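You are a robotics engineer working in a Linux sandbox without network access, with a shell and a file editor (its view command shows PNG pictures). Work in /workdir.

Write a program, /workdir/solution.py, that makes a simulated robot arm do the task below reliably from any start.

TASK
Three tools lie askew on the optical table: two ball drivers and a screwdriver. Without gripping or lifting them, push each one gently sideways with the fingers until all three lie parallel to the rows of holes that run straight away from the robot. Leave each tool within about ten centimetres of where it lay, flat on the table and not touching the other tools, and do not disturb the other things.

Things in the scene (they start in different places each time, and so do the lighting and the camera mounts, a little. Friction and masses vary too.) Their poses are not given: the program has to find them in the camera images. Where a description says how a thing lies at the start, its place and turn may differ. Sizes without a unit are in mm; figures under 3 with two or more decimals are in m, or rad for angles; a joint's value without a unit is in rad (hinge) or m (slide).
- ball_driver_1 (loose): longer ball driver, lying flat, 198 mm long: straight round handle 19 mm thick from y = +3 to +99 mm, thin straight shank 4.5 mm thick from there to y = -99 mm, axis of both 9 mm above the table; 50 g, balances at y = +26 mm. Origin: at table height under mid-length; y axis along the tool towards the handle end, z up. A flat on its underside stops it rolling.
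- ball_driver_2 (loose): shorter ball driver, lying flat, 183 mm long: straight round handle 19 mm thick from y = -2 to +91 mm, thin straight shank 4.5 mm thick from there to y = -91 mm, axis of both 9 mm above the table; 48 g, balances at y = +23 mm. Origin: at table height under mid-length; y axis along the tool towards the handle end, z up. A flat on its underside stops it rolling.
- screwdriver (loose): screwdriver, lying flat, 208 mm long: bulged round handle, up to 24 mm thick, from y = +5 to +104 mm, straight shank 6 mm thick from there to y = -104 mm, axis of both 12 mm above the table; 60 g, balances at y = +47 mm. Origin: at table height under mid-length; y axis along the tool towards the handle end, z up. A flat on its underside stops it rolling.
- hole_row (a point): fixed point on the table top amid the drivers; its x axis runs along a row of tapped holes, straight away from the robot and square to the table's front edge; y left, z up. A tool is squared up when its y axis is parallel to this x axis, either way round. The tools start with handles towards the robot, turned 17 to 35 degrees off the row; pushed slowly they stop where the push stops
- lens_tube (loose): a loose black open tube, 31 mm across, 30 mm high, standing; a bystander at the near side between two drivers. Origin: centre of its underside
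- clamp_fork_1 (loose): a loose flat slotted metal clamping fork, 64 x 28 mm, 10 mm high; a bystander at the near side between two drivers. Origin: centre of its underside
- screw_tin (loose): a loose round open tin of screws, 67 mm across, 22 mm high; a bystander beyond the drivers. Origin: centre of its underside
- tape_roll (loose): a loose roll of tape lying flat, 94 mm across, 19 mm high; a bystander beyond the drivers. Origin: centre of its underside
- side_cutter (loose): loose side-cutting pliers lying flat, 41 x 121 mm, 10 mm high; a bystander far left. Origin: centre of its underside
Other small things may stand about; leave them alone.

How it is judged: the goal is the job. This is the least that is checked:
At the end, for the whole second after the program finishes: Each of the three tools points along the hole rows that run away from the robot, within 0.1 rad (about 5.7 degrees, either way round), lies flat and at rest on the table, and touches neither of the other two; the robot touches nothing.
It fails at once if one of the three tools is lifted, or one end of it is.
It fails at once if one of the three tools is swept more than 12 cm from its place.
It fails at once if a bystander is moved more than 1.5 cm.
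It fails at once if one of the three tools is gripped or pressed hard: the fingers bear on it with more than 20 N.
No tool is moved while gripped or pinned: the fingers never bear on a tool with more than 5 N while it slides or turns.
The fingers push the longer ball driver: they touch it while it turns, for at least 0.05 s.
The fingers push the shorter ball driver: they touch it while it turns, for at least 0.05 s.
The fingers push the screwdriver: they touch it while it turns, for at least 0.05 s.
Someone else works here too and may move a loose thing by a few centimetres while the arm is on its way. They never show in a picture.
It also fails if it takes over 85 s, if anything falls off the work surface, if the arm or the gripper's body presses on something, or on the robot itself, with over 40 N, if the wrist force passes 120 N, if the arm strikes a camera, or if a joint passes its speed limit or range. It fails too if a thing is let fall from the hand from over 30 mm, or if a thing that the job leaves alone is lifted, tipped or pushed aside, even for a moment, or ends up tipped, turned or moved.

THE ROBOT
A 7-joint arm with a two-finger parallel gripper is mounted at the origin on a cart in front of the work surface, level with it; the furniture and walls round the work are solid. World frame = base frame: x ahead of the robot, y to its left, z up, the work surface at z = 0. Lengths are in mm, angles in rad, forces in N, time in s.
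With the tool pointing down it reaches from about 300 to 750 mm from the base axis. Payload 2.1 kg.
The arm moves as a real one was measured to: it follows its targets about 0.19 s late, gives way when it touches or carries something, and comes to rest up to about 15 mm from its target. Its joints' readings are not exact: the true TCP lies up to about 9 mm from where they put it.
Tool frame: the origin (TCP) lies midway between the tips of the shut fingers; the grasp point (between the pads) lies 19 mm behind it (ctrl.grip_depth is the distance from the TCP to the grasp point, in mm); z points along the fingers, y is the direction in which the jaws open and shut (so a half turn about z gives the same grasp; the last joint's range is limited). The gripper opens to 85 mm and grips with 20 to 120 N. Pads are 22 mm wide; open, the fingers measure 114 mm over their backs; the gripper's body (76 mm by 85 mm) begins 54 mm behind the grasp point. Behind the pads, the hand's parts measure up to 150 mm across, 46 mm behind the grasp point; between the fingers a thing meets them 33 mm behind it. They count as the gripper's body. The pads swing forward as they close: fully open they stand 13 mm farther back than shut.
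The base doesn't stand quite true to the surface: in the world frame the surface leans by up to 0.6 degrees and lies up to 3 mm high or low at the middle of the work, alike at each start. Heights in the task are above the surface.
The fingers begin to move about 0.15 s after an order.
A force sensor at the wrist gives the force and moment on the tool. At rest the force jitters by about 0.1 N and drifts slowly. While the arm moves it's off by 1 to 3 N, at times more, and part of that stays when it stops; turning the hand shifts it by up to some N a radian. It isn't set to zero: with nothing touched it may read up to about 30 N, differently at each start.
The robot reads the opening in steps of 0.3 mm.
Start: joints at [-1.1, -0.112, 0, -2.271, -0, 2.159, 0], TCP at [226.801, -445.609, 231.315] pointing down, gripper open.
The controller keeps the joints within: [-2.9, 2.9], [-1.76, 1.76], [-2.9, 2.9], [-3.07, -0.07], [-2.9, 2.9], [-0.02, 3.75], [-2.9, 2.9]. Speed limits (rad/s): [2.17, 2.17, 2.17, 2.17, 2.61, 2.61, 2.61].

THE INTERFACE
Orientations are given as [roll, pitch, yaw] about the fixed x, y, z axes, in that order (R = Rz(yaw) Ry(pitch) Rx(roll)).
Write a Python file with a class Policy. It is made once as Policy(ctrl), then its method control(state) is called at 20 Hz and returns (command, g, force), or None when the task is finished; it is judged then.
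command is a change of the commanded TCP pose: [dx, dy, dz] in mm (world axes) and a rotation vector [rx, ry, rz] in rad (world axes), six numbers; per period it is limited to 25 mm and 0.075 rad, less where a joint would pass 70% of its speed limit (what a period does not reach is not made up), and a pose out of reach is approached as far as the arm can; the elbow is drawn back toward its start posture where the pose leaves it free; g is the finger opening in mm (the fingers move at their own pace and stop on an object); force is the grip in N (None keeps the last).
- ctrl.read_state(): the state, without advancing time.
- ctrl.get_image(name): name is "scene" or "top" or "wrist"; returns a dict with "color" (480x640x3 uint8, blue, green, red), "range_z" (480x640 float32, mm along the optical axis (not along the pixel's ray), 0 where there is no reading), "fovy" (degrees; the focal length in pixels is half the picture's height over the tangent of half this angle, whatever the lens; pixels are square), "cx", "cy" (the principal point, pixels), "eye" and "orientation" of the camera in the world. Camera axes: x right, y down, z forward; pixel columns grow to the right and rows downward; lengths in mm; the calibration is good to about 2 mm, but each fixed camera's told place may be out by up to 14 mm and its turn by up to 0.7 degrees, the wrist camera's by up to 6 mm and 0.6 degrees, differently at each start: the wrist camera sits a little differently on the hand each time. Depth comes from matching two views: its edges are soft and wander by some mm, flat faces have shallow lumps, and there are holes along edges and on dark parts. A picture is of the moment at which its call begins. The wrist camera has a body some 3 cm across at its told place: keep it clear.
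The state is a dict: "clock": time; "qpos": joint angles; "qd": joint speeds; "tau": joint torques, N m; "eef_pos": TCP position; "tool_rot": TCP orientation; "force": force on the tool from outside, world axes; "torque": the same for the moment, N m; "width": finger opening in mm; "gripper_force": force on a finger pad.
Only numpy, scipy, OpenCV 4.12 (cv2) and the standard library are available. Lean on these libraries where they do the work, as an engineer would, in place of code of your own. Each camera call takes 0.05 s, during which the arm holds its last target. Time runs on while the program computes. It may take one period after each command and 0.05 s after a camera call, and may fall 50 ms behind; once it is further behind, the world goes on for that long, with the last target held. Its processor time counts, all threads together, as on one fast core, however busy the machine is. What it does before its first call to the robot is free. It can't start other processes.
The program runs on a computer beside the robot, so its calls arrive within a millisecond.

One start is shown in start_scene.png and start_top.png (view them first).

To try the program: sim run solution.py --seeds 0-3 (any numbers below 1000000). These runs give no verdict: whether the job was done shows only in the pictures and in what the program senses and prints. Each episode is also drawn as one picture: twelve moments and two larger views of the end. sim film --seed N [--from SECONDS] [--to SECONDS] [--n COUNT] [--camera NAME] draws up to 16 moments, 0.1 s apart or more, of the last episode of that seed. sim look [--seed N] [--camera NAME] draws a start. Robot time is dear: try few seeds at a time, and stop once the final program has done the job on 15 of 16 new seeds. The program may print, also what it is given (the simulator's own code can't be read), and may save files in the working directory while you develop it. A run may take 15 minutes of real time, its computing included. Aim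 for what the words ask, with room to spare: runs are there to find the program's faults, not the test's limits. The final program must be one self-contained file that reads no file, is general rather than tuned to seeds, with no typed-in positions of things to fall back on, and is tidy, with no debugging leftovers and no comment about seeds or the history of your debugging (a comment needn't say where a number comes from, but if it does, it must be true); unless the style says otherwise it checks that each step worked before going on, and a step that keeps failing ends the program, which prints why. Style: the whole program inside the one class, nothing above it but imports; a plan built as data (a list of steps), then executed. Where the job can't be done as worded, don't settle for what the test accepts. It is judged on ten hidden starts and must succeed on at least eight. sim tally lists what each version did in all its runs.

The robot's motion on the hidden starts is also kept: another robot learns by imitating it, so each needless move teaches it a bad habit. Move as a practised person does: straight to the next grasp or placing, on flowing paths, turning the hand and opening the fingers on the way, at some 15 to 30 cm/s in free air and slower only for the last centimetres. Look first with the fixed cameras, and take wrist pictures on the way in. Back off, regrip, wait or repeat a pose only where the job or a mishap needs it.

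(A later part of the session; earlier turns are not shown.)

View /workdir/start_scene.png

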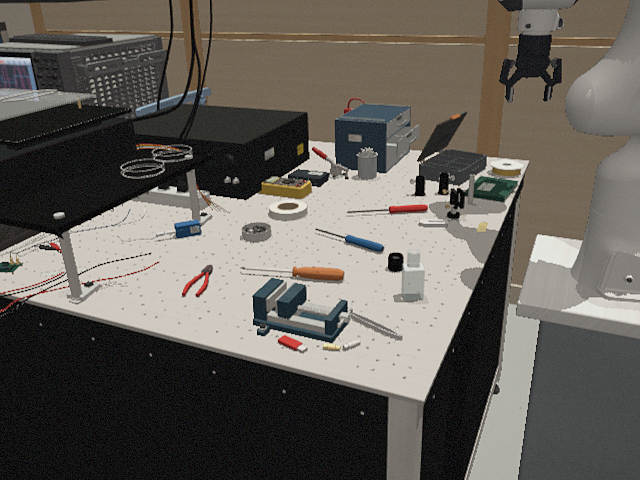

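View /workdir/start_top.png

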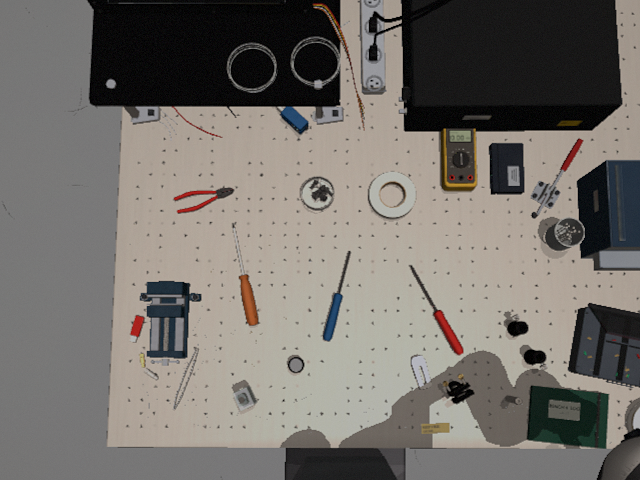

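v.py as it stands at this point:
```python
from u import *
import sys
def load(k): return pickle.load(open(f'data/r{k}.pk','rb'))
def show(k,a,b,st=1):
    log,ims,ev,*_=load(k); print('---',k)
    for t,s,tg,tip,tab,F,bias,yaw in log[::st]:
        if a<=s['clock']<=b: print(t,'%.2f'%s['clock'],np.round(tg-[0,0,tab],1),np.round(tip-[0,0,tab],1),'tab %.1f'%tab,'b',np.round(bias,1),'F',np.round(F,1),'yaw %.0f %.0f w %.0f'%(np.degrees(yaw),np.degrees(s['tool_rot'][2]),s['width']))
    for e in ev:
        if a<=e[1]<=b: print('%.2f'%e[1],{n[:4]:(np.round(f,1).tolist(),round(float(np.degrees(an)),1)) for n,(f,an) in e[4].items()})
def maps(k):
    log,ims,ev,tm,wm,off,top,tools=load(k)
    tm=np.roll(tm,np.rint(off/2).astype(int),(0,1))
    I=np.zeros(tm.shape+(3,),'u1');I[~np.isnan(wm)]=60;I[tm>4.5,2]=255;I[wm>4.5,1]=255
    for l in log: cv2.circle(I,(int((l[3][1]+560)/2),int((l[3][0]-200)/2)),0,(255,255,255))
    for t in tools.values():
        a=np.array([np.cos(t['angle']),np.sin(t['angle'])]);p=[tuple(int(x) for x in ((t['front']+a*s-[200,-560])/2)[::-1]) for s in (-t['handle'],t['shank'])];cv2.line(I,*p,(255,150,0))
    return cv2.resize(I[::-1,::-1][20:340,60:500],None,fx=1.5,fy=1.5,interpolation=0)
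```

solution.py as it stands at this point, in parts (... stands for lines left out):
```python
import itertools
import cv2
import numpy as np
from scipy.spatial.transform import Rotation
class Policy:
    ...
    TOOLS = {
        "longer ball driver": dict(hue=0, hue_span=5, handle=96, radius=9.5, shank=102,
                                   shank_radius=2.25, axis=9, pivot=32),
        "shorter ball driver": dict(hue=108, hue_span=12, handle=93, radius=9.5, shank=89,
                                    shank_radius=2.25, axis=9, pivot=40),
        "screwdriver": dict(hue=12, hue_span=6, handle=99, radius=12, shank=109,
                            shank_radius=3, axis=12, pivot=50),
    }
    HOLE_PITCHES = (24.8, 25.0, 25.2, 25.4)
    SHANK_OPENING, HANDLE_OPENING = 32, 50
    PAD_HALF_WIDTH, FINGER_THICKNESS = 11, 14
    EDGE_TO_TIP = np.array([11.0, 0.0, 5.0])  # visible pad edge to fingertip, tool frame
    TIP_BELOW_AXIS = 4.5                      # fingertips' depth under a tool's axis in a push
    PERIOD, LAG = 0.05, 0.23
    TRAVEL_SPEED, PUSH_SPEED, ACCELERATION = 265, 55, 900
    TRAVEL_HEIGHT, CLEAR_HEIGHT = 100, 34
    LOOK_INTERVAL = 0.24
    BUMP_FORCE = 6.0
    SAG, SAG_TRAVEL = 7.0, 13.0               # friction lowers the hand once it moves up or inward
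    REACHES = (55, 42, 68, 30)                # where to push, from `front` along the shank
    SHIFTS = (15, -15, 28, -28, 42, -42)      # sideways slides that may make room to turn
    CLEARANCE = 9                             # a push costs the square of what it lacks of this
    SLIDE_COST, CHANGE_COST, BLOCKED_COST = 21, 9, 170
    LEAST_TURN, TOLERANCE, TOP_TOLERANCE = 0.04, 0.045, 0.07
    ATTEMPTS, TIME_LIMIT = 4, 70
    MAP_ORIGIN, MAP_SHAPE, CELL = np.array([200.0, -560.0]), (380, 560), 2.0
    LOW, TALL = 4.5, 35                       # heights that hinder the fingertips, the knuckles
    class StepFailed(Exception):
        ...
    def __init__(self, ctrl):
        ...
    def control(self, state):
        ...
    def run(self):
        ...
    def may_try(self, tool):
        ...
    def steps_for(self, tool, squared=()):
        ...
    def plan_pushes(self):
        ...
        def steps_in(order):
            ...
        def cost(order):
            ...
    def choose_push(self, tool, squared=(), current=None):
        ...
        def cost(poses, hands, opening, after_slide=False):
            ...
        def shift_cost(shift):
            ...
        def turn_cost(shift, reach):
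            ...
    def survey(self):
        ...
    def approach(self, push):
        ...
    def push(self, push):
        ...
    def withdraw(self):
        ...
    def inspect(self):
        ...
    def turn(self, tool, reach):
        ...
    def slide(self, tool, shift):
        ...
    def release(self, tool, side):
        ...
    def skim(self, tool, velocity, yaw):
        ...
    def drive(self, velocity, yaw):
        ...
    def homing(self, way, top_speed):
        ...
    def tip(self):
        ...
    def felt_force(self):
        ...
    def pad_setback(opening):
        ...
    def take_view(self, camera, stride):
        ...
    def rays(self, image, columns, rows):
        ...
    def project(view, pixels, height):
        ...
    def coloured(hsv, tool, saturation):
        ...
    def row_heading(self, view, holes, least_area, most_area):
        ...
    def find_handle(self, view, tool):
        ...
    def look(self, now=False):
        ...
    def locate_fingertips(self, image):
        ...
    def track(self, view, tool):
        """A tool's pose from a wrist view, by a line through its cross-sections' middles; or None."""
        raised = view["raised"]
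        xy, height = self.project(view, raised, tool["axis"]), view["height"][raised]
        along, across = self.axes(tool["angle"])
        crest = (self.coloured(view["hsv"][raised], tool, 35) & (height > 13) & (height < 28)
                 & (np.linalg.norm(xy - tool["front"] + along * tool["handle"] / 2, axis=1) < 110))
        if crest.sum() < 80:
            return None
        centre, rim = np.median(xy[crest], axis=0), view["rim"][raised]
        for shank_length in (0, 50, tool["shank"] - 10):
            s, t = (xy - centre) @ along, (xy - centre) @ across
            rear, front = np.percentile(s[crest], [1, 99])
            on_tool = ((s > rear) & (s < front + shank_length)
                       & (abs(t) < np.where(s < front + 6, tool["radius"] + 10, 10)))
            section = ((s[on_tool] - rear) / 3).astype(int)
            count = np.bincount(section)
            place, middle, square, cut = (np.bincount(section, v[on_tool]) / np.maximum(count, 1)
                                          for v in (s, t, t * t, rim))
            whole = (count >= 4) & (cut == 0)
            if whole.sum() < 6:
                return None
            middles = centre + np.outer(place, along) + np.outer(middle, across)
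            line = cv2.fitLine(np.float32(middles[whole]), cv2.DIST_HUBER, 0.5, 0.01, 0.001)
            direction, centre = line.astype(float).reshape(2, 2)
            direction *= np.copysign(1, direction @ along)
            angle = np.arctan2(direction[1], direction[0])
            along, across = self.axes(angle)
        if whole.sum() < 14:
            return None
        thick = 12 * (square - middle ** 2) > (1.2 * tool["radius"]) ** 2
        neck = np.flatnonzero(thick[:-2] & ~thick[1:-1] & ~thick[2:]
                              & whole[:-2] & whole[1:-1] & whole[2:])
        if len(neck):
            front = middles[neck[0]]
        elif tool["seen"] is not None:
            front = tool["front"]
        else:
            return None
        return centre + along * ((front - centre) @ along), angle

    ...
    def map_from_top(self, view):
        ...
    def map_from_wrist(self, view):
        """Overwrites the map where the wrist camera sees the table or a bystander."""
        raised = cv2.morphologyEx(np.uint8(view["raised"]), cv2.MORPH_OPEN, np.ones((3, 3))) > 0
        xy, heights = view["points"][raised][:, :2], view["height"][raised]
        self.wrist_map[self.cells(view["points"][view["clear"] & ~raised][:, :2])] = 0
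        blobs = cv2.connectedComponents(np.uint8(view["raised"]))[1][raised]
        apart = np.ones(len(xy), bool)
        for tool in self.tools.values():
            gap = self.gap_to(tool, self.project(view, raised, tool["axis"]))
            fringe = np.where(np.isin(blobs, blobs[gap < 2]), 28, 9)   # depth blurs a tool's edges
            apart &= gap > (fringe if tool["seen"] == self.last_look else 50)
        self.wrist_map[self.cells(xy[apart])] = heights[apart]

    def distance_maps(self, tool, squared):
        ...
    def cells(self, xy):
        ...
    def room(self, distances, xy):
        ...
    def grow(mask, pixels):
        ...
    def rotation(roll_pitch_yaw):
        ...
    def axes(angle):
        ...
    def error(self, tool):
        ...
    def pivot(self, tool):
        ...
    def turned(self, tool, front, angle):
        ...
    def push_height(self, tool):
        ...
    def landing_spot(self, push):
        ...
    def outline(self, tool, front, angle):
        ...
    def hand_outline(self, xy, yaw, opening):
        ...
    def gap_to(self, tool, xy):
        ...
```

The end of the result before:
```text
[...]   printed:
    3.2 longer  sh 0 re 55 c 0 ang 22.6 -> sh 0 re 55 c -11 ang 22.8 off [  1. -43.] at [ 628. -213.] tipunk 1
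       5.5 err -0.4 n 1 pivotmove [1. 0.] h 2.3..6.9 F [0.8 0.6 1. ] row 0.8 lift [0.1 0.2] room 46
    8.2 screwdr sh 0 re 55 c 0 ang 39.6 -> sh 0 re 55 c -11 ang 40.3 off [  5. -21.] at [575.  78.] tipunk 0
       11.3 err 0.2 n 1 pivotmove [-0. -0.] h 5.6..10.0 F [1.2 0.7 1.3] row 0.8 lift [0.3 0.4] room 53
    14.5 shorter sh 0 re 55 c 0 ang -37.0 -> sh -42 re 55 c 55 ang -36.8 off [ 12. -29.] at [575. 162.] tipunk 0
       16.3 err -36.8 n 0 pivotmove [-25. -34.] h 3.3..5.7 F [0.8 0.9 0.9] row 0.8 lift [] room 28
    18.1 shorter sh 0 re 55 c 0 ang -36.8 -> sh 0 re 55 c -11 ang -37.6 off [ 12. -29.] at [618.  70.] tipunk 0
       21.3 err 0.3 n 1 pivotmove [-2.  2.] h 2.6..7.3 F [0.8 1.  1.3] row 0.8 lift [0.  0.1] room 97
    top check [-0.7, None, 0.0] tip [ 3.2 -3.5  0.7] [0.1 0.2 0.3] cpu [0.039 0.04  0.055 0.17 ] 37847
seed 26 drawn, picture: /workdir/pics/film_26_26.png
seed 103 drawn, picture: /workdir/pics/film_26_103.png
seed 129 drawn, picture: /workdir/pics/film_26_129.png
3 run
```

```bash
cd /workdir; cat solution.py > dbg.py; cat >> dbg.py <<'E'
import pickle
Base=Policy
class Policy(Base):
    k=0;stop=False;prev=()
    def take_view(s,c,k):
        v=super().take_view(c,k);s.prev=(*s.prev[-3:],(s.state,v['image']));return v
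    def choose_push(s,t,squared=(),current=None):
        r=super().choose_push(t,squared,current)
        if s.state['clock']>11:
            print(s.state['clock'],r['shift'],r['cost'],t['front'],t['angle'])
            if r['shift']: pickle.dump((s.wrist_map,s.top_map,s.top_offset,s.tools,s.prev),open('data/dbg.pk','wb'));s.stop=True
        return r
    def control(s,st): return None if s.stop else super().control(st)
E
sim run dbg.py --seeds 103; python3 -c "
from v import *
wm,tm,off,tools,prev=pickle.load(open('data/dbg.pk','rb'))
tm=np.roll(tm,np.rint(off/2).astype(int),(0,1))
I=np.zeros(tm.shape+(3,),'u1');I[~np.isnan(wm)]=60;I[tm>4.5,2]=255;I[wm>4.5,1]=255
for t in tools.values():
    a=np.array([np.cos(t['angle']),np.sin(t['angle'])]);p=[tuple(int(x) for x in ((t['front']+a*s-[200,-560])/2)[::-1]) for s in (-t['handle'],t['shank'])];cv2.line(I,*p,(255,150,0))
I=cv2.resize(I[::-1,::-1][60:300,60:380],None,fx=2,fy=2,interpolation=0)
cv2.imwrite('m.png',np.vstack([np.hstack([I,prev[-1][1]['color']]),np.hstack([prev[-3][1]['color'],prev[-2][1]['color']])]))
for e in load(37847)[2]:
    if 'shorter ball driver' in e[4] and e[1]<15: print(e[0],round(e[1],1),e[4]['shorter ball driver'])"
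```

View /workdir/m.png

```text
seed 103: ran (13.36 s, 0.11 s of it while the program computed)
  peaks (forces smoothed over 0.04 s; joint_speed as a share of its limit): {'wrist_N': 1.7, 'joint_speed': 0.37}; upsets: ['ball_driver_1 was moved 18 mm at 1.3 s']
  printed:
    12.0083 -42 49.30809850158694 [603.36113003 140.76534904] -0.6318269164842615
seed 103 drawn, picture: /workdir/pics/film_27_103.png
1 run
app 6.8 (array([600.163, 142.021]), np.float64(-0.6399705156430595))
app 7.1 (array([600.233, 142.114]), np.float64(-0.6451071089499519))
app 7.3 (array([600.965, 143.11 ]), np.float64(-0.6341118923967888))
app 7.6 (array([601.449, 143.777]), np.float64(-0.6273398461540491))
app 7.8 (array([631.345, 122.085]), np.float64(-0.6322569328428203))
app 12.0 (array([603.361, 140.765]), np.float64(-0.6318269164842615))
app 12.2 (array([604.254, 139.593]), np.float64(-0.6258133306912396))
app 12.5 (array([605.875, 138.124]), np.float64(-0.6284124783660263))
app 12.7 (array([606.737, 137.888]), np.float64(-0.6259520285982102))
app 13.0 (array([607.915, 138.114]), np.float64(-0.6273682692572762))
app 13.2 (array([608.076, 139.068]), np.float64(-0.628561364333053))
app 13.5 (array([609.664, 137.884]), np.float64(-0.6268169587399594))
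app 14.0 (array([609.828, 138.113]), np.float64(-0.6228210318781435))
app 14.2 (array([609.446, 137.587]), np.float64(-0.6288850526767004))
```

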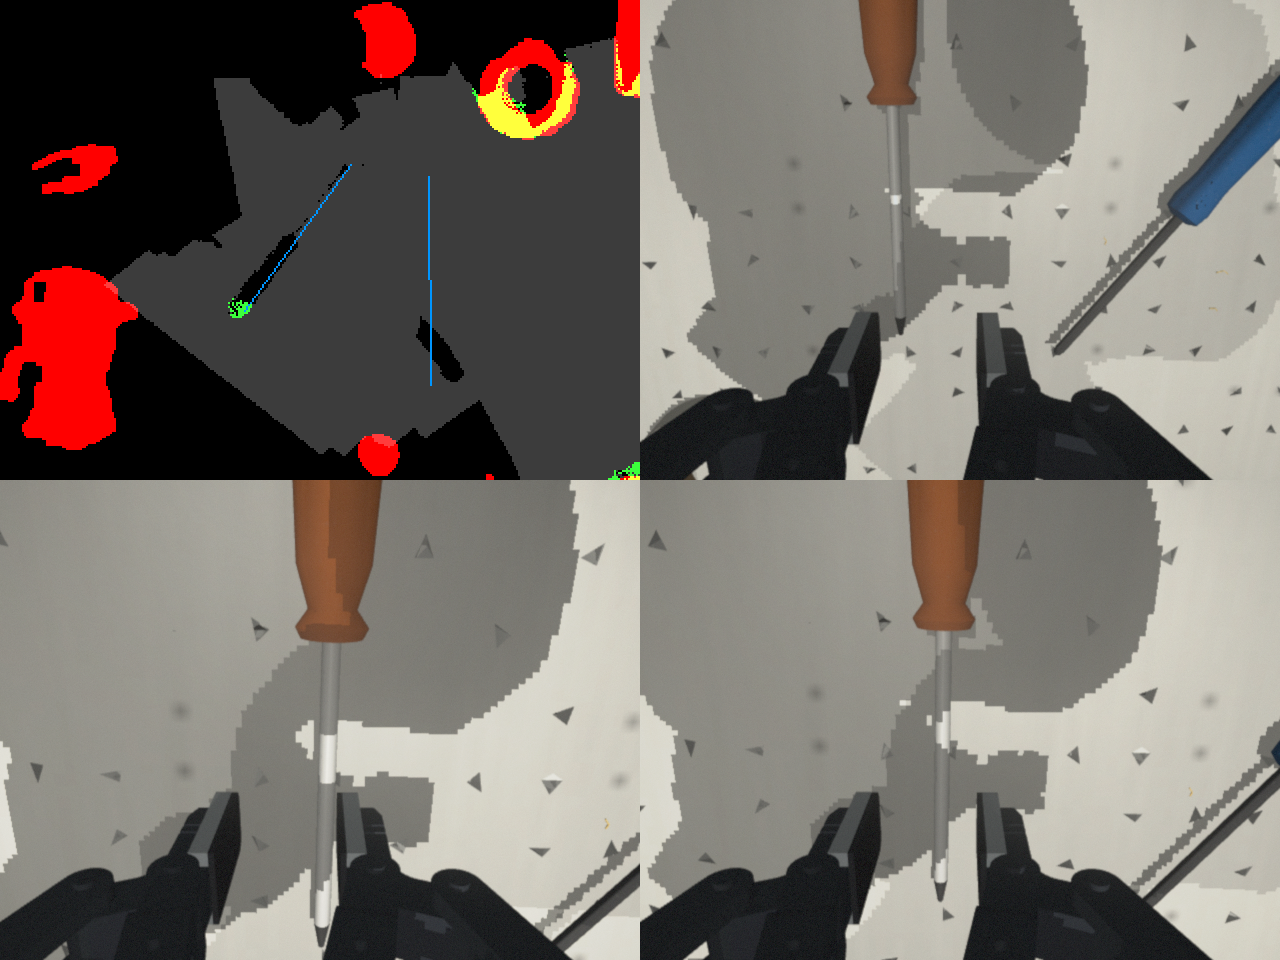

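```bash
cd /workdir; python3 - <<'E'
s=open('solution.py').read()
def rep(a,b):
    global s
    assert s.count(a)==1,(a,s.count(a)); s=s.replace(a,b)
rep('''(1.2 * tool["radius"]) ** 2
        neck = np.flatnonzero(thick[:-2] & ~thick[1:-1] & ~thick[2:]
''','''(2 * tool["shank_radius"] + 6.5) ** 2
        neck = np.flatnonzero(thick[:-2] & ~thick[1:-1] & ~thick[2:] & (abs(place[:-2] - front) < 12)
''')
rep('''        apart = np.ones(len(xy), bool)
''','''        apart, on_tool = np.ones(len(xy), bool), np.zeros(len(xy), bool)
''')
rep('''else 50)
''','''else 50)
            on_tool |= (gap < 4) & (tool["seen"] == self.last_look)
        self.wrist_map[self.cells(xy[on_tool])] = 0
''')
rep("sees the table or a bystander.","sees; the tools are left out of it.")
open('solution.py','w').write(s)
E
cat solution.py devtail.py > dev.py; sim run dev.py --seeds 103 | grep -v "lies"; awk 'length>100{print FILENAME":"NR}' solution.py; sed -n 1,330p solution.py
```

```text
seed 103: ran (18.26 s, 0.16 s of it while the program computed)
  peaks (forces smoothed over 0.04 s; joint_speed as a share of its limit): {'wrist_N': 1.7, 'joint_speed': 0.49}; upsets: ['ball_driver_1 was moved 18 mm at 1.3 s']
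  printed:
    3.2 longer  sh 0 re 55 c 0 ang 22.6 -> sh 0 re 55 c -11 ang 22.8 off [  1. -43.] at [ 628. -213.] tipunk 1
       5.4 err -0.3 n 1 pivotmove [1. 1.] h 2.1..6.9 F [0.8 0.6 0.9] row 0.8 lift [0.2 0.1] room 48
    8.1 screwdr sh 0 re 55 c 0 ang 39.6 -> sh 0 re 55 c -11 ang 40.3 off [  7. -20.] at [574.  78.] tipunk 0
       11.2 err 0.1 n 1 pivotmove [-2. -2.] h 5.5..9.7 F [1.2 0.9 1.4] row 0.8 lift [0.  0.1] room 69
    13.0 shorter sh 0 re 55 c 0 ang -37.7 -> sh 0 re 55 c -11 ang -36.6 off [  6. -27.] at [645. 105.] tipunk 0
       16.1 err -0.3 n 1 pivotmove [0. 0.] h 2.5..7.4 F [0.7 1.7 1.2] row 0.8 lift [0. 0.] room 115
    top check [-0.6, None, -0.2] tip [ 3.2 -3.5  0.7] [0.1 0.2 0.3] cpu [0.038 0.038 0.055 0.166] 37847
seed 103 drawn, picture: /workdir/pics/film_28_103.png
1 run
solution.py:143
solution.py:269
solution.py:542
solution.py:572
import itertools

import cv2
import numpy as np
from scipy.spatial.transform import Rotation


class Policy:
    """Squares three drivers up with the table's hole rows by pushing them sideways.

    The top camera gives the layout, from which a list of steps is planned. For each tool the
    open fingers come down either side of the shank and one pad pushes it round, steered by the
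    wrist camera; the jaws never close on anything. A tool that has no room to turn is first
    slid aside by its handle.

    Units are mm, rad, s and N. A tool's pose is `front`, the point where handle meets shank,
    and `angle`, the heading from handle to tip.
    """

    # hue: the handle's, as OpenCV counts it; pivot: how far behind `front` a pushed tool turns.
    TOOLS = {
        "longer ball driver": dict(hue=0, hue_span=5, handle=96, radius=9.5, shank=102,
                                   shank_radius=2.25, axis=9, pivot=32),
        "shorter ball driver": dict(hue=108, hue_span=12, handle=93, radius=9.5, shank=89,
                                    shank_radius=2.25, axis=9, pivot=40),
        "screwdriver": dict(hue=12, hue_span=6, handle=99, radius=12, shank=109,
                            shank_radius=3, axis=12, pivot=50),
    }
    HOLE_PITCHES = (24.8, 25.0, 25.2, 25.4)

    SHANK_OPENING, HANDLE_OPENING = 32, 50
    PAD_HALF_WIDTH, FINGER_THICKNESS = 11, 14
    EDGE_TO_TIP = np.array([11.0, 0.0, 5.0])  # visible pad edge to fingertip, tool frame
    TIP_BELOW_AXIS = 4.5                      # fingertips' depth under a tool's axis in a push

    PERIOD, LAG = 0.05, 0.23
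    TRAVEL_SPEED, PUSH_SPEED, ACCELERATION = 265, 55, 900
    TRAVEL_HEIGHT, CLEAR_HEIGHT = 100, 34
    LOOK_INTERVAL = 0.24
    BUMP_FORCE = 6.0
    SAG, SAG_TRAVEL = 7.0, 13.0               # friction lowers the hand once it moves up or inward

    REACHES = (55, 42, 68, 30)                # where to push, from `front` along the shank
    SHIFTS = (15, -15, 28, -28, 42, -42)      # sideways slides that may make room to turn
    CLEARANCE = 9                             # a push costs the square of what it lacks of this
    SLIDE_COST, CHANGE_COST, BLOCKED_COST = 21, 9, 170
    LEAST_TURN, TOLERANCE, TOP_TOLERANCE = 0.04, 0.045, 0.07
    ATTEMPTS, TIME_LIMIT = 4, 70

    MAP_ORIGIN, MAP_SHAPE, CELL = np.array([200.0, -560.0]), (380, 560), 2.0
    LOW, TALL = 4.5, 35                       # heights that hinder the fingertips, the knuckles

    class StepFailed(Exception):
        """A step did not have its intended effect; the message says why."""

    def __init__(self, ctrl):
        self.ctrl = ctrl
        self.tools = {name: dict(spec, name=name, seen=None, offset=None, pushes=0, attempts=0)
                      for name, spec in self.TOOLS.items()}
        self.top_map = np.zeros(self.MAP_SHAPE, np.float32)
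        self.wrist_map = np.full(self.MAP_SHAPE, np.nan, np.float32)
        self.top_offset = np.zeros(2)         # wrist camera's positions less the top camera's
        self.row = self.top_row = 0.0         # heading of the hole rows, as each camera sees it
        self.table = 0.0                      # table height under the fingers
        self.tip_samples, self.tip_offset = [], np.zeros(3)
        self.last_look = -np.inf

        self.state = ctrl.read_state()
        self.rest_force = np.array(self.state["force"])
        self.target = np.array(self.state["eef_pos"])   # where the fingertips should be
        self.commanded = self.target.copy()
        self.yaw = self.state["tool_rot"][2]
        self.velocity, self.yaw_rate, self.bias = np.zeros(3), 0.0, np.zeros(3)
        self.slack = 0.0                      # how much of SAG_TRAVEL has been taken up
        self.history = [np.r_[self.state["clock"], self.target]]
        self.opening = self.SHANK_OPENING
        self.program = self.run()

    def control(self, state):
        self.state = state
        return next(self.program, None)

    # ------------------------------------------------------------------ the plan

    def run(self):
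        """Works through the plan. A step may return further steps, which are done next."""
        plan = [("survey", None), ("withdraw", None), ("inspect", None)]
        while plan:
            action, push = plan.pop(0)
            try:
                step = getattr(self, action)
                plan[:0] = (yield from step(push) if push else step()) or []
            except self.StepFailed as failure:
                print(f"{action} failed: {failure}")
                if not push or not self.may_try(push["tool"]):
                    print("Giving up: the job is not done.")
                    yield from self.withdraw()
                    return
                plan = self.steps_for(push["tool"]) + [s for s in plan if s[1] is not push]

    def may_try(self, tool):
        return tool["attempts"] < self.ATTEMPTS and self.state["clock"] < self.TIME_LIMIT

    def steps_for(self, tool, squared=()):
        push = self.choose_push(tool, squared)
        return [("approach", push), ("push", push)]

    def plan_pushes(self):
        """Steps for all the tools, in the order that gives most room for least travel."""
        steps = {}

        def steps_in(order):
            for i, name in enumerate(order):
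                key = name, frozenset(order[:i])
                if key not in steps:
                    steps[key] = self.steps_for(self.tools[name], key[1])
                yield from steps[key]

        def cost(order):
            stops = [self.target[:2]] + [self.tools[name]["front"] for name in order]
            travel = np.linalg.norm(np.diff(stops, axis=0), axis=1).sum()
            return travel / 30 + sum(p["cost"] for do, p in steps_in(order) if do == "push")

        return list(steps_in(min(itertools.permutations(self.tools), key=cost)))

    def choose_push(self, tool, squared=(), current=None):
        """The push with most room round fingers and tool, once the `squared` tools are done.

        The `current` kind of push, slide or turn, is kept unless the other clearly wins.
        """
        low, tall = self.distance_maps(tool, squared)
        lying = self.outline(tool, tool["front"], tool["angle"])
        tool_room = min(self.CLEARANCE, max(3, self.room(low, lying) - 1))

        def cost(poses, hands, opening, after_slide=False):
            swept = np.vstack([self.outline(tool, *pose) for pose in poses])
            fingers = np.vstack([self.hand_outline(*hand, opening) for hand in hands])
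            knuckles = np.vstack([self.hand_outline(*hand, opening + 44) for hand in hands])
            shortfalls = [tool_room - self.room(low, swept),
                          self.CLEARANCE - self.room(low, fingers),
                          self.CLEARANCE - self.room(tall, knuckles),
                          (max(np.linalg.norm(xy) for xy, _ in hands) - 720) / 12]
            tight = np.clip(max(shortfalls[:2]) + 10, 0, 10) / 2   # a slide should leave room to spare
            return np.sum(np.maximum(shortfalls, 0) ** 2) + (tight if after_slide else 0)

        def shift_cost(shift):
            start, across = self.pivot(tool), self.axes(tool["angle"])[1]
            stroke = shift + np.sign(shift) * (self.HANDLE_OPENING / 2 - tool["radius"])
            poses = [(tool["front"] + across * shift * k, tool["angle"]) for k in (0.3, 0.6, 1)]
            hands = [(start + across * stroke * k, tool["angle"]) for k in (0, 0.3, 0.6, 1)]
            return self.SLIDE_COST + abs(shift) / 10 + cost(poses, hands, self.HANDLE_OPENING)

        def turn_cost(shift, reach):
            along, across = self.axes(tool["angle"])
            front = tool["front"] + across * shift
            play = np.sign(self.error(tool)) * (self.SHANK_OPENING / 2 - tool["shank_radius"])
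            poses = [self.turned(tool, front, a) for a in np.linspace(tool["angle"], self.row, 9)]
            hands = [(f + [reach, -play] @ self.axes(a), a) for f, a in poses]
            hands.append((front + along * reach, tool["angle"]))
            return self.REACHES.index(reach) + cost(poses[1:], hands, self.SHANK_OPENING, shift)

        best = dict(cost=np.inf)
        for shift in (0,) + (() if tool["pushes"] > 1 else self.SHIFTS):
            base = shift_cost(shift) if shift else 0
            if current and bool(current["shift"]) == bool(shift):
                base -= self.CHANGE_COST
            for reach in self.REACHES:
                if base - 2 < best["cost"]:
                    total = base + turn_cost(shift, reach)
                    total -= 2 * bool(current and current["reach"] == reach)
                    if total < best["cost"]:
                        best = dict(tool=tool, shift=shift, reach=reach, cost=total)
        return best

    # ------------------------------------------------------------------ the steps

    def survey(self):
        """Finds the tools, the hole rows and the bystanders from above; returns the pushes."""
        for _ in range(self.ATTEMPTS):
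            view = self.take_view("top", 1)
            poses = {name: self.find_handle(view, tool) for name, tool in self.tools.items()}
            missing = [name for name, pose in poses.items() if pose is None]
            if not missing:
                break
            yield self.drive(np.zeros(3), self.yaw)
        else:
            raise self.StepFailed(f"cannot find the {' or the '.join(missing)}")
        for name, (front, angle) in poses.items():
            self.tools[name].update(front=front, angle=angle, top_front=front)
        dark = cv2.morphologyEx(view["grey"], cv2.MORPH_BLACKHAT, np.ones((5, 5)))
        holes = (dark > 0.12 * view["grey"]) & (abs(view["height"]) < 12)
        self.row = self.top_row = self.row_heading(view, holes, 1, 10)
        self.map_from_top(view)
        return self.plan_pushes()

    def approach(self, push):
        """Flies in one arc to the start of a push, correcting it from the wrist pictures."""
        tool, start = push["tool"], self.state["clock"]
        if not self.may_try(tool):
            raise self.StepFailed(f"no attempts or time left for the {tool['name']}")
        tool["attempts"] += 1
        ceiling = max(self.TRAVEL_HEIGHT, self.target[2] - self.table)
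        risen = chosen = landing = False
        while self.state["clock"] < start + 8:
            tip = self.tip()
            height = tip[2] - self.table
            risen = risen or height > self.CLEAR_HEIGHT - 6
            if risen and np.linalg.norm(self.landing_spot(push) - tip[:2]) < 230 and self.look():
                if not landing and tool["seen"] == self.last_look:
                    push.update(self.choose_push(tool, current=push if chosen else None))
                    chosen = True
            in_sight = len(self.tip_samples) > 1 and (tool["seen"] or 0) > start
            if risen and in_sight:
                self.opening = self.HANDLE_OPENING if push["shift"] else self.SHANK_OPENING
            spot = self.landing_spot(push)
            way = spot - self.target[:2]
            distance = np.linalg.norm(way)
            miss = abs(self.axes(tool["angle"]) @ (spot - tip[:2]))
            landing = landing or (risen and in_sight and distance < 6 and max(miss) < 14
                                  and abs(self.state["width"] - self.opening) < 3)
            if landing:
                if push["cost"] > self.BLOCKED_COST:
                    raise self.StepFailed(f"there is no room to push the {tool['name']}")
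                level = self.push_height(tool)
                if height < level + 2 and miss[1] < 5:
                    return
                if height < 18 and miss[1] > 7:
                    level = 18
                if self.felt_force()[2] > self.BUMP_FORCE:
                    raise self.StepFailed(f"the fingers met something at the {tool['name']}")
            else:
                level = min(ceiling, 85 + 0.3 * distance, self.CLEAR_HEIGHT + 1.8 * distance)
                if not in_sight:
                    level = max(level, self.TRAVEL_HEIGHT)
                self.rest_force += 0.2 * self.felt_force()
            headroom = np.clip((self.target[2] - self.table - 20) / 20, 0, 1)
            across = self.homing(way, self.TRAVEL_SPEED * (1 if risen else headroom))
            climb = self.homing(np.array([self.table + level - self.target[2]]), 200)
            yield self.drive(np.r_[across, climb], tool["angle"] if risen else self.yaw)
        raise self.StepFailed(f"could not {'reach' if in_sight else 'see'} the {tool['name']}")

    def push(self, push):
        """Turns the tool square; or slides it aside and returns the steps that will turn it."""
        tool = push["tool"]
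        tool["pushes"] += 1
        if push["shift"]:
            yield from self.slide(tool, push["shift"])
            return self.steps_for(tool)
        for _ in range(self.ATTEMPTS):
            yield from self.turn(tool, push["reach"])
            if abs(self.error(tool)) < self.TOLERANCE:
                return
        raise self.StepFailed(f"the {tool['name']} will not settle square")

    def withdraw(self):
        """Lifts the hand clear of the tools."""
        while self.tip()[2] < self.table + self.TRAVEL_HEIGHT - 20:
            way = np.array([0, 0, self.table + self.TRAVEL_HEIGHT - self.target[2]])
            yield self.drive(self.homing(way, 200), self.yaw)

    def inspect(self):
        """Checks the tools once more; returns steps for any that is no longer square."""
        self.look(now=True)
        view = self.take_view("top", 1)
        steps = []
        for name, tool in self.tools.items():
            pose = None if tool["seen"] == self.last_look else self.find_handle(view, tool)
            if pose and abs(pose[1] - self.top_row) > self.TOP_TOLERANCE:
                tool.update(front=pose[0] + self.top_offset, angle=pose[1] - self.top_row + self.row)
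            print(f"The {name} lies {np.degrees(self.error(tool)):+.1f} degrees off the rows.")
            if abs(self.error(tool)) > self.TOP_TOLERANCE:
                steps += self.steps_for(tool)
        yield self.drive(np.zeros(3), self.yaw)
        return steps and steps + [("withdraw", None), ("inspect", None)]

    # ------------------------------------------------------------------ pushing

    def turn(self, tool, reach):
        """Pushes the shank round the pivot with one pad until the tool is square."""
        side = np.copysign(1, self.error(tool))
        aim = self.row - side * max(0, self.LEAST_TURN - abs(self.error(tool)))
        lever = reach + tool["pivot"]
        play = self.opening / 2 - tool["shank_radius"]
        first_angle, deadline = tool["angle"], self.state["clock"] + 7
        looked_from, speed = self.tip()[:2], 0.0
        while True:
            tip = self.tip()[:2]
            if self.look() and tool["seen"] == self.last_look:
                looked_from = tip
            if self.state["clock"] > min(deadline, tool["seen"] + 0.9):
                yield from self.release(tool, side)
                raise self.StepFailed(f"lost track of the {tool['name']} while pushing it")
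            along, across = self.axes(tool["angle"])
            gap = play + side * (looked_from - tool["front"]) @ across
            if gap < -7:
                raise self.StepFailed(f"the finger passed over the {tool['name']}")
            touching = gap < 2.5 and side * (first_angle - tool["angle"]) > 0.025
            arc = side * (tool["angle"] - aim) * lever
            left = arc + (0 if touching else gap) + side * (self.tip()[:2] - looked_from) @ across
            left -= 0.7 * self.LAG * speed
            if left < 0:
                break
            speed = min(self.PUSH_SPEED, 9 + 3 * left, speed + 15)
            heading = aim + side * min(left, arc) / lever
            outward = 2 * (reach - (self.target[:2] - tool["front"]) @ along)
            yield self.skim(tool, -side * speed * self.axes(heading)[1] + outward * along, heading)
        yield from self.release(tool, side)
        self.look(now=True)
        if tool["seen"] != self.last_look:
            raise self.StepFailed(f"cannot see the {tool['name']} after pushing it")

    def slide(self, tool, shift):
        """Pushes the handle at the pivot, so that the tool moves aside with little turning.

        The hand hides the tool here; the next approach sees whether it now has room to turn.
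        """
        side, across = -np.sign(shift), self.axes(tool["angle"])[1]
        end = self.pivot(tool) + across * (shift - side * (self.opening / 2 - tool["radius"]))
        while np.linalg.norm(end - self.target[:2]) > 1:
            velocity = self.homing(end - self.target[:2], 0.8 * self.PUSH_SPEED)
            yield self.skim(tool, velocity, self.yaw)
        tool["front"] = tool["front"] + across * shift
        yield from self.release(tool, side)

    def release(self, tool, side):
        """Eases the pad off the tool, so that rising cannot drag it."""
        for speed in (0, 0, 15, 30, 35, 30, 15):
            yield self.skim(tool, side * speed * self.axes(self.yaw)[1], self.yaw)

    def skim(self, tool, velocity, yaw):
```

```bash
cd /workdir; python3 - <<'E'
s=open('solution.py').read()
def rep(a,b):
    global s
    assert s.count(a)==1,(a,s.count(a)); s=s.replace(a,b)
rep('''            tight = np.clip(max(shortfalls[:2]) + 10, 0, 10) / 2   # a slide should leave room to spare
''','''            # A slide should leave room to spare, so that a second one is not needed.
            tight = np.clip(max(shortfalls[:2]) + 10, 0, 10) / 2
''')
rep('''self.top_offset, angle=pose[1] - self.top_row + self.row)''','''self.top_offset,
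                            angle=pose[1] - self.top_row + self.row)''')
rep('''        neck = np.flatnonzero(thick[:-2] & ~thick[1:-1] & ~thick[2:] & (abs(place[:-2] - front) < 12)
                              & whole[:-2] & whole[1:-1] & whole[2:])''','''        handle_end, shank = whole & thick & (abs(place - front) < 12), whole & ~thick
        neck = np.flatnonzero(handle_end[:-2] & shank[1:-1] & shank[2:])''')
rep("28, 9)   # depth blurs a tool's edges","28, 9)   # depth blurs the edges")
rep('''        for shift in (0,) + (() if tool["pushes"] > 1 else self.SHIFTS):''','''        shifts = {0: self.SHIFTS, 1: self.SHIFTS[:2]}.get(tool["pushes"], ())   # keep it close by
        for shift in (0, *shifts):''')
open('solution.py','w').write(s)
E
awk 'length>100{print FILENAME":"NR}' solution.py; sim run solution.py --seeds 5000-5007
```

```text
solution.py:545
seed 5000: ran (15.86 s, 0.11 s of it while the program computed)
  peaks (forces smoothed over 0.04 s; joint_speed as a share of its limit): {'wrist_N': 1.7, 'joint_speed': 0.25}; upsets: ['ball_driver_1 was moved 32 mm at 6.2 s']
  printed:
    The longer ball driver lies -1.0 degrees off the rows.
    The shorter ball driver lies -0.1 degrees off the rows.
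    The screwdriver lies -0.6 degrees off the rows.
seed 5001: ran (17.22 s, 0.12 s of it while the program computed)
  peaks (forces smoothed over 0.04 s; joint_speed as a share of its limit): {'wrist_N': 1.71, 'joint_speed': 0.25}
  printed:
    The longer ball driver lies +0.0 degrees off the rows.
    The shorter ball driver lies +0.8 degrees off the rows.
    The screwdriver lies -0.2 degrees off the rows.
seed 5002: ran (18.08 s, 0.13 s of it while the program computed)
  peaks (forces smoothed over 0.04 s; joint_speed as a share of its limit): {'wrist_N': 1.69, 'joint_speed': 0.52}; upsets: ['ball_driver_1 was moved 31 mm at 1.3 s']
  printed:
    The longer ball driver lies -0.1 degrees off the rows.
    The shorter ball driver lies -0.2 degrees off the rows.
    The screwdriver lies +0.3 degrees off the rows.
seed 5003: ran (15.91 s, 0.11 s of it while the program computed)
  peaks (forces smoothed over 0.04 s; joint_speed as a share of its limit): {'wrist_N': 1.69, 'joint_speed': 0.35}; upsets: ['ball_driver_1 was moved 25 mm at 7.7 s']
  printed:
    The longer ball driver lies +0.4 degrees off the rows.
    The shorter ball driver lies +0.3 degrees off the rows.
    The screwdriver lies +0.1 degrees off the rows.
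seed 5004: ran (15.64 s, 0.14 s of it while the program computed)
  peaks (forces smoothed over 0.04 s; joint_speed as a share of its limit): {'wrist_N': 1.68, 'joint_speed': 0.55}
  printed:
    The longer ball driver lies -0.9 degrees off the rows.
    The shorter ball driver lies -0.1 degrees off the rows.
    The screwdriver lies +1.0 degrees off the rows.
seed 5005: ran (16.31 s, 0.11 s of it while the program computed)
  peaks (forces smoothed over 0.04 s; joint_speed as a share of its limit): {'wrist_N': 1.68, 'joint_speed': 0.45}
  printed:
    The longer ball driver lies -0.1 degrees off the rows.
    The shorter ball driver lies -0.1 degrees off the rows.
    The screwdriver lies +0.1 degrees off the rows.
seed 5006: ran (15.49 s, 0.14 s of it while the program computed)
  peaks (forces smoothed over 0.04 s; joint_speed as a share of its limit): {'wrist_N': 1.63, 'joint_speed': 0.25}
  printed:
    The longer ball driver lies -1.3 degrees off the rows.
    The shorter ball driver lies +0.4 degrees off the rows.
    The screwdriver lies +1.1 degrees off the rows.
seed 5007: ran (17.22 s, 0.12 s of it while the program computed)
  peaks (forces smoothed over 0.04 s; joint_speed as a share of its limit): {'wrist_N': 1.71, 'joint_speed': 0.42}
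  printed:
    The longer ball driver lies -0.1 degrees off the rows.
    The shorter ball driver lies -1.2 degrees off the rows.
    The screwdriver lies +0.4 degrees off the rows.
seed 5000 drawn, picture: /workdir/pics/film_36_5000.png
seed 5001 drawn, picture: /workdir/pics/film_36_5001.png
seed 5002 drawn, picture: /workdir/pics/film_36_5002.png
seed 5003 drawn, picture: /workdir/pics/film_36_5003.png
seed 5004 drawn, picture: /workdir/pics/film_36_5004.png
seed 5005 drawn, picture: /workdir/pics/film_36_5005.png
seed 5006 drawn, picture: /workdir/pics/film_36_5006.png
seed 5007 drawn, picture: /workdir/pics/film_36_5007.png
8 run
```

```bash
cd /workdir; sim run solution.py --seeds 5008-5015 | grep -v drawn; sim tally | tail -9; for s in $(seq 5000 5015); do sim look --seed $s --camera top | awk '{print $2}' | xargs -I{} cp {} data/f$s.png; done; python3 -c "
import cv2,numpy as np,glob
o=[]
for s in range(5000,5016):
    F=cv2.imread(glob.glob(f'pics/film_*_{s}.png')[0]);S=cv2.resize(cv2.imread(f'data/f{s}.png'),(600,450))
    I=np.hstack([S[100:400,130:510],F[775:1075,730:1110],cv2.resize(F[675:,:600],(400,300))[:,90:290]]);cv2.putText(I,str(s),(5,20),0,.7,(255,255,255),2);o.append(I)
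for j in (0,1): cv2.imwrite(f'm{j}.png',np.vstack([np.hstack(o[8*j+i:8*j+i+2]) for i in range(0,8,2)]))"
```

View /workdir/m0.png

View /workdir/m1.png

```text
seed 5008: ran (16.82 s, 0.12 s of it while the program computed)
  peaks (forces smoothed over 0.04 s; joint_speed as a share of its limit): {'wrist_N': 1.72, 'joint_speed': 0.25}
  printed:
    The longer ball driver lies -0.8 degrees off the rows.
    The shorter ball driver lies +0.8 degrees off the rows.
    The screwdriver lies -0.4 degrees off the rows.
seed 5009: ran (16.11 s, 0.11 s of it while the program computed)
  peaks (forces smoothed over 0.04 s; joint_speed as a share of its limit): {'wrist_N': 1.71, 'joint_speed': 0.25}; upsets: ['ball_driver_1 was moved 29 mm at 1.9 s']
  printed:
    The longer ball driver lies -0.8 degrees off the rows.
    The shorter ball driver lies +0.6 degrees off the rows.
    The screwdriver lies -0.6 degrees off the rows.
seed 5010: ran (17.96 s, 0.11 s of it while the program computed)
  peaks (forces smoothed over 0.04 s; joint_speed as a share of its limit): {'wrist_N': 1.7, 'joint_speed': 0.43}; upsets: ['ball_driver_1 was moved 34 mm at 1.9 s']
  printed:
    The longer ball driver lies -0.3 degrees off the rows.
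    The shorter ball driver lies +1.1 degrees off the rows.
    The screwdriver lies +0.8 degrees off the rows.
seed 5011: ran (16.96 s, 0.11 s of it while the program computed)
  peaks (forces smoothed over 0.04 s; joint_speed as a share of its limit): {'wrist_N': 1.75, 'joint_speed': 0.5}
  printed:
    The longer ball driver lies +0.9 degrees off the rows.
    The shorter ball driver lies -0.5 degrees off the rows.
    The screwdriver lies +0.2 degrees off the rows.
seed 5012: ran (16.3 s, 0.1 s of it while the program computed)
  peaks (forces smoothed over 0.04 s; joint_speed as a share of its limit): {'wrist_N': 1.7, 'joint_speed': 0.24}
  printed:
    The longer ball driver lies +1.6 degrees off the rows.
    The shorter ball driver lies +0.2 degrees off the rows.
    The screwdriver lies +0.4 degrees off the rows.
seed 5013: ran (16.15 s, 0.1 s of it while the program computed)
  peaks (forces smoothed over 0.04 s; joint_speed as a share of its limit): {'wrist_N': 1.69, 'joint_speed': 0.55}; upsets: ['ball_driver_1 was moved 25 mm at 1.2 s']
  printed:
    The longer ball driver lies +0.2 degrees off the rows.
    The shorter ball driver lies +0.4 degrees off the rows.
    The screwdriver lies -0.4 degrees off the rows.
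seed 5014: ran (17.26 s, 0.11 s of it while the program computed)
  peaks (forces smoothed over 0.04 s; joint_speed as a share of its limit): {'wrist_N': 1.72, 'joint_speed': 0.25}
  printed:
    The longer ball driver lies -0.6 degrees off the rows.
    The shorter ball driver lies +0.0 degrees off the rows.
    The screwdriver lies +0.1 degrees off the rows.
seed 5015: ran (17.55 s, 0.1 s of it while the program computed)
  peaks (forces smoothed over 0.04 s; joint_speed as a share of its limit): {'wrist_N': 1.71, 'joint_speed': 0.54}; upsets: ['ball_driver_1 was moved 31 mm at 1.2 s']
  printed:
    The longer ball driver lies +0.1 degrees off the rows.
    The shorter ball driver lies -0.2 degrees off the rows.
    The screwdriver lies -0.1 degrees off the rows.
8 run
version 3, probe2.py: 3 runs, on seeds 2-3,5; peak wrist force 8 N, highest fall 0 mm, largest shift of a thing to be left alone 0 mm
version 4, dev.py: 2 runs, on seeds 2-3; peak wrist force 2 N, highest fall 0 mm, largest shift of a thing to be left alone 0 mm
version 5, dev.py: 3 runs, on seeds 32,55,120; peak wrist force 5 N, highest fall 0 mm, largest shift of a thing to be left alone 0 mm
version 6, dev.py: 5 runs, on seeds 28,32,55,71,120; peak wrist force 2 N, highest fall 0 mm, largest shift of a thing to be left alone 0 mm
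version 7, dev.py: 5 runs, on seeds 21,26,103,129,135; peak wrist force 2 N, highest fall 0 mm, largest shift of a thing to be left alone 0 mm
version 8, dev.py: 3 runs, on seeds 26,103,129; peak wrist force 2 N, highest fall 0 mm, largest shift of a thing to be left alone 0 mm
version 9, dbg.py: 1 runs, on seeds 103; peak wrist force 2 N, highest fall 0 mm, largest shift of a thing to be left alone 0 mm
version 10, dev.py: 1 runs, on seeds 103; peak wrist force 2 N, highest fall 0 mm, largest shift of a thing to be left alone 0 mm
version 11, solution.py as it stands: 16 runs, on seeds 5000-5015; peak wrist force 2 N, highest fall 0 mm, largest shift of a thing to be left alone 0 mm
```

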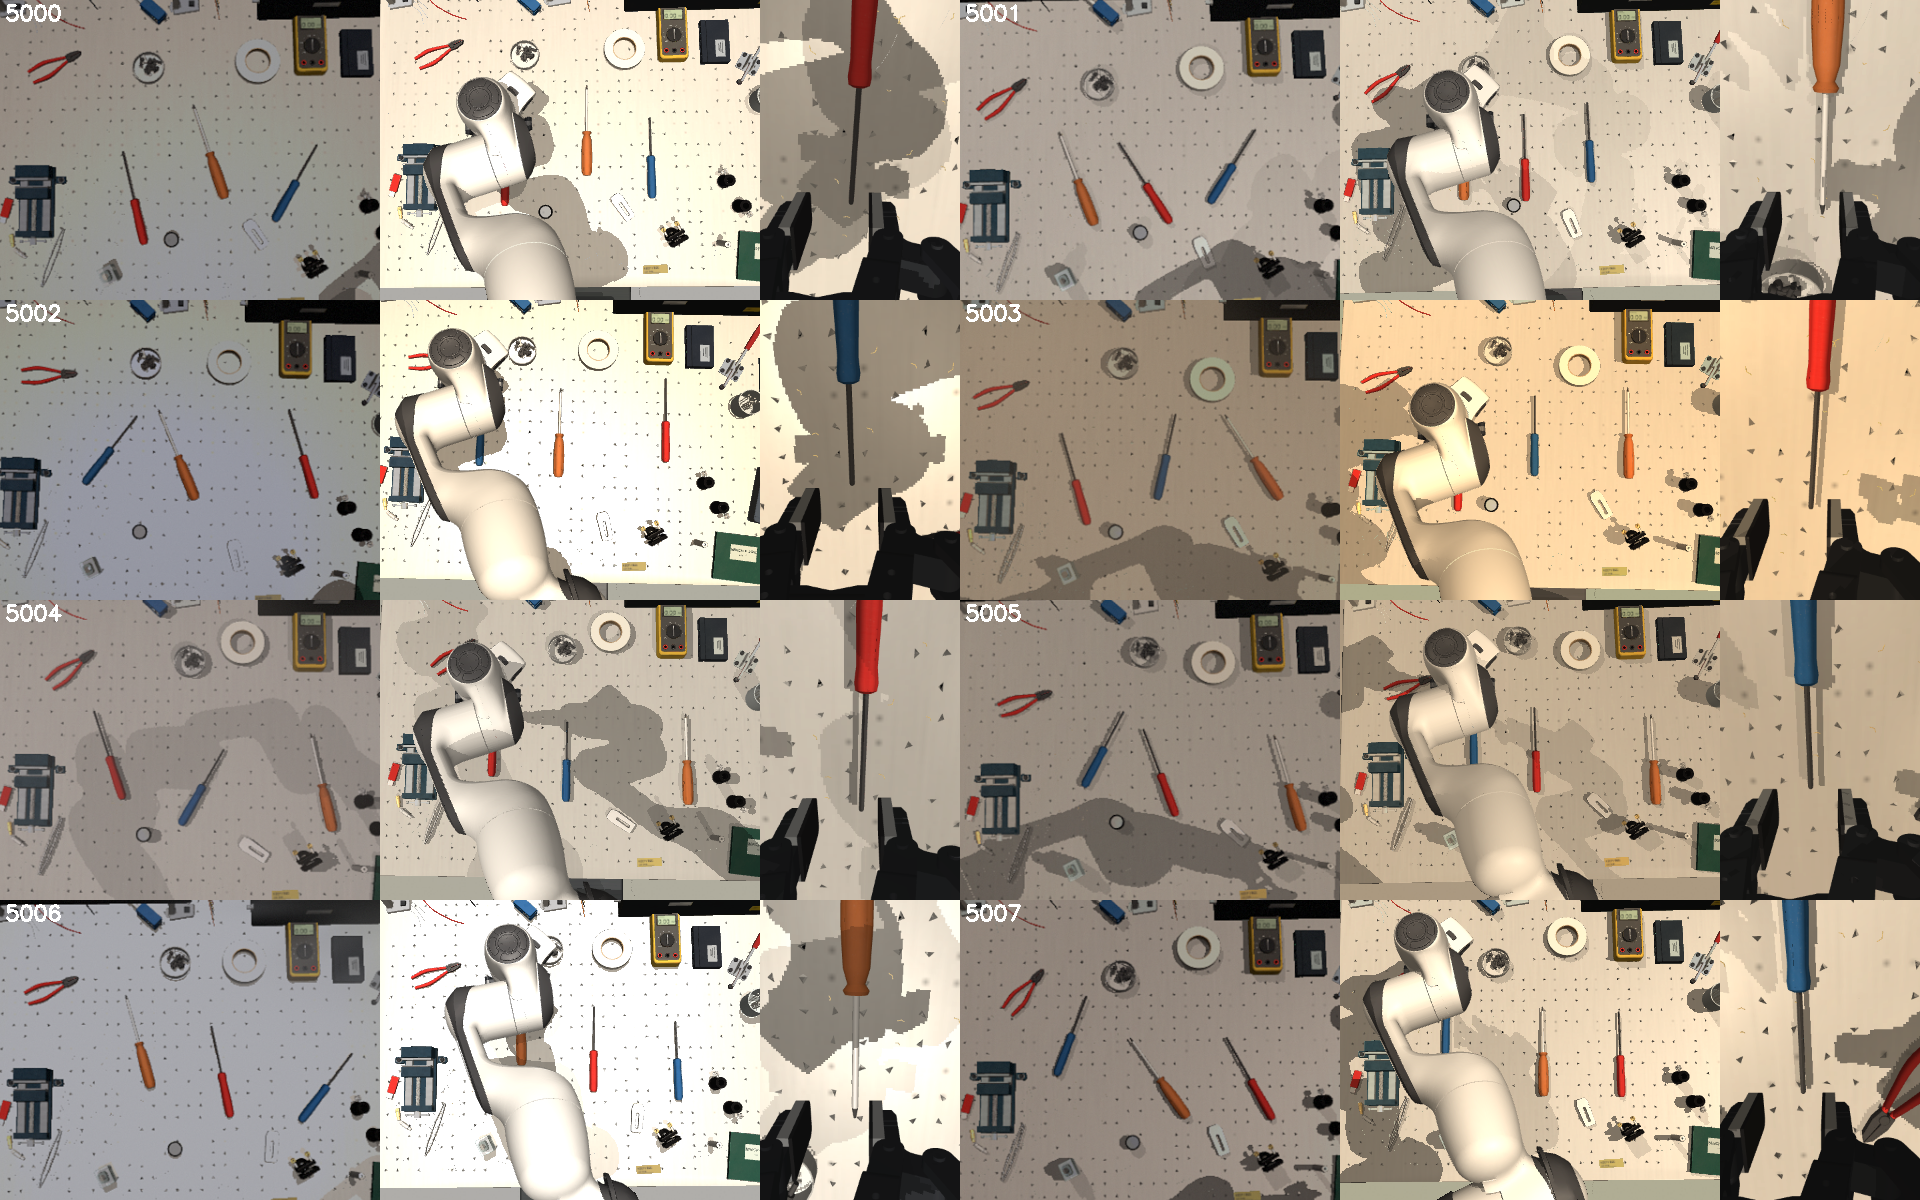

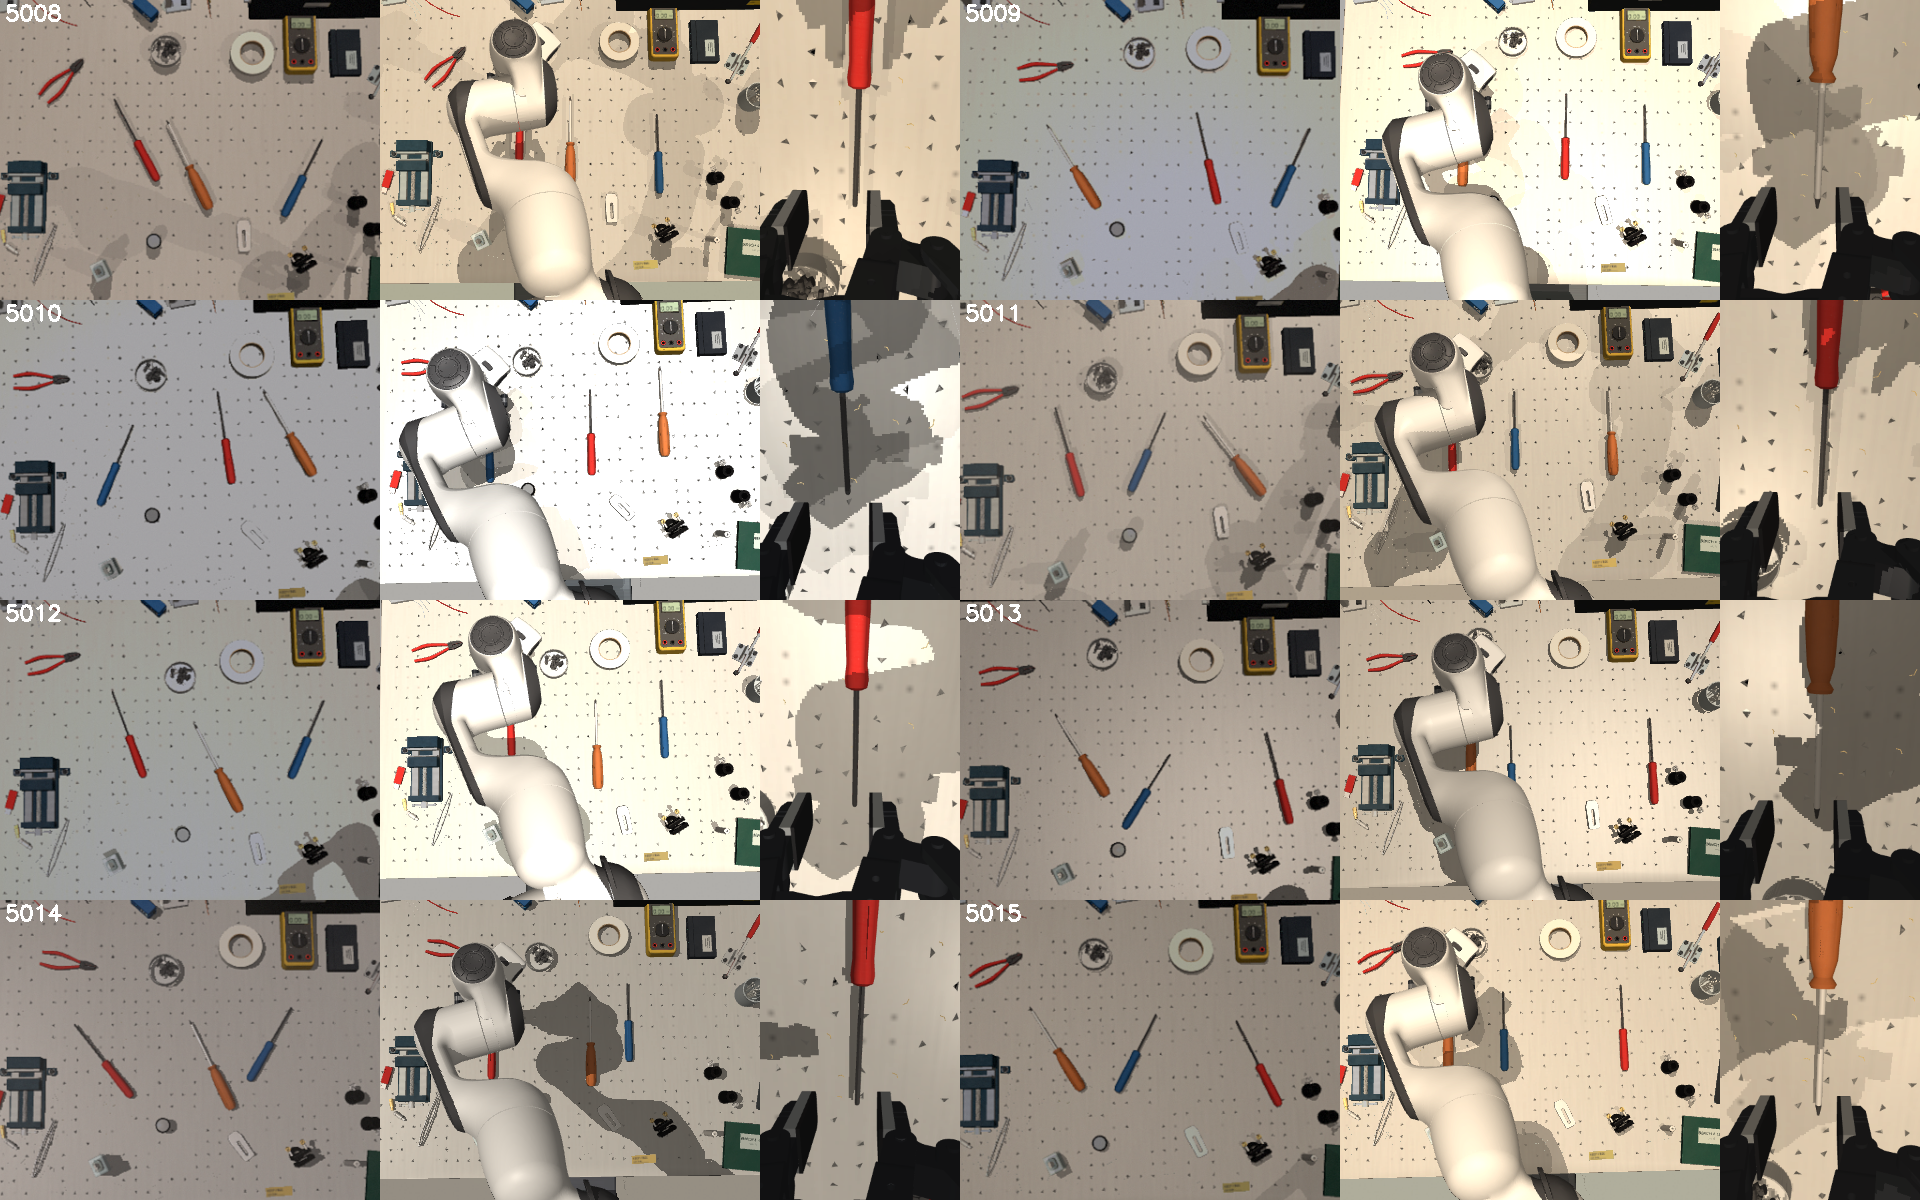

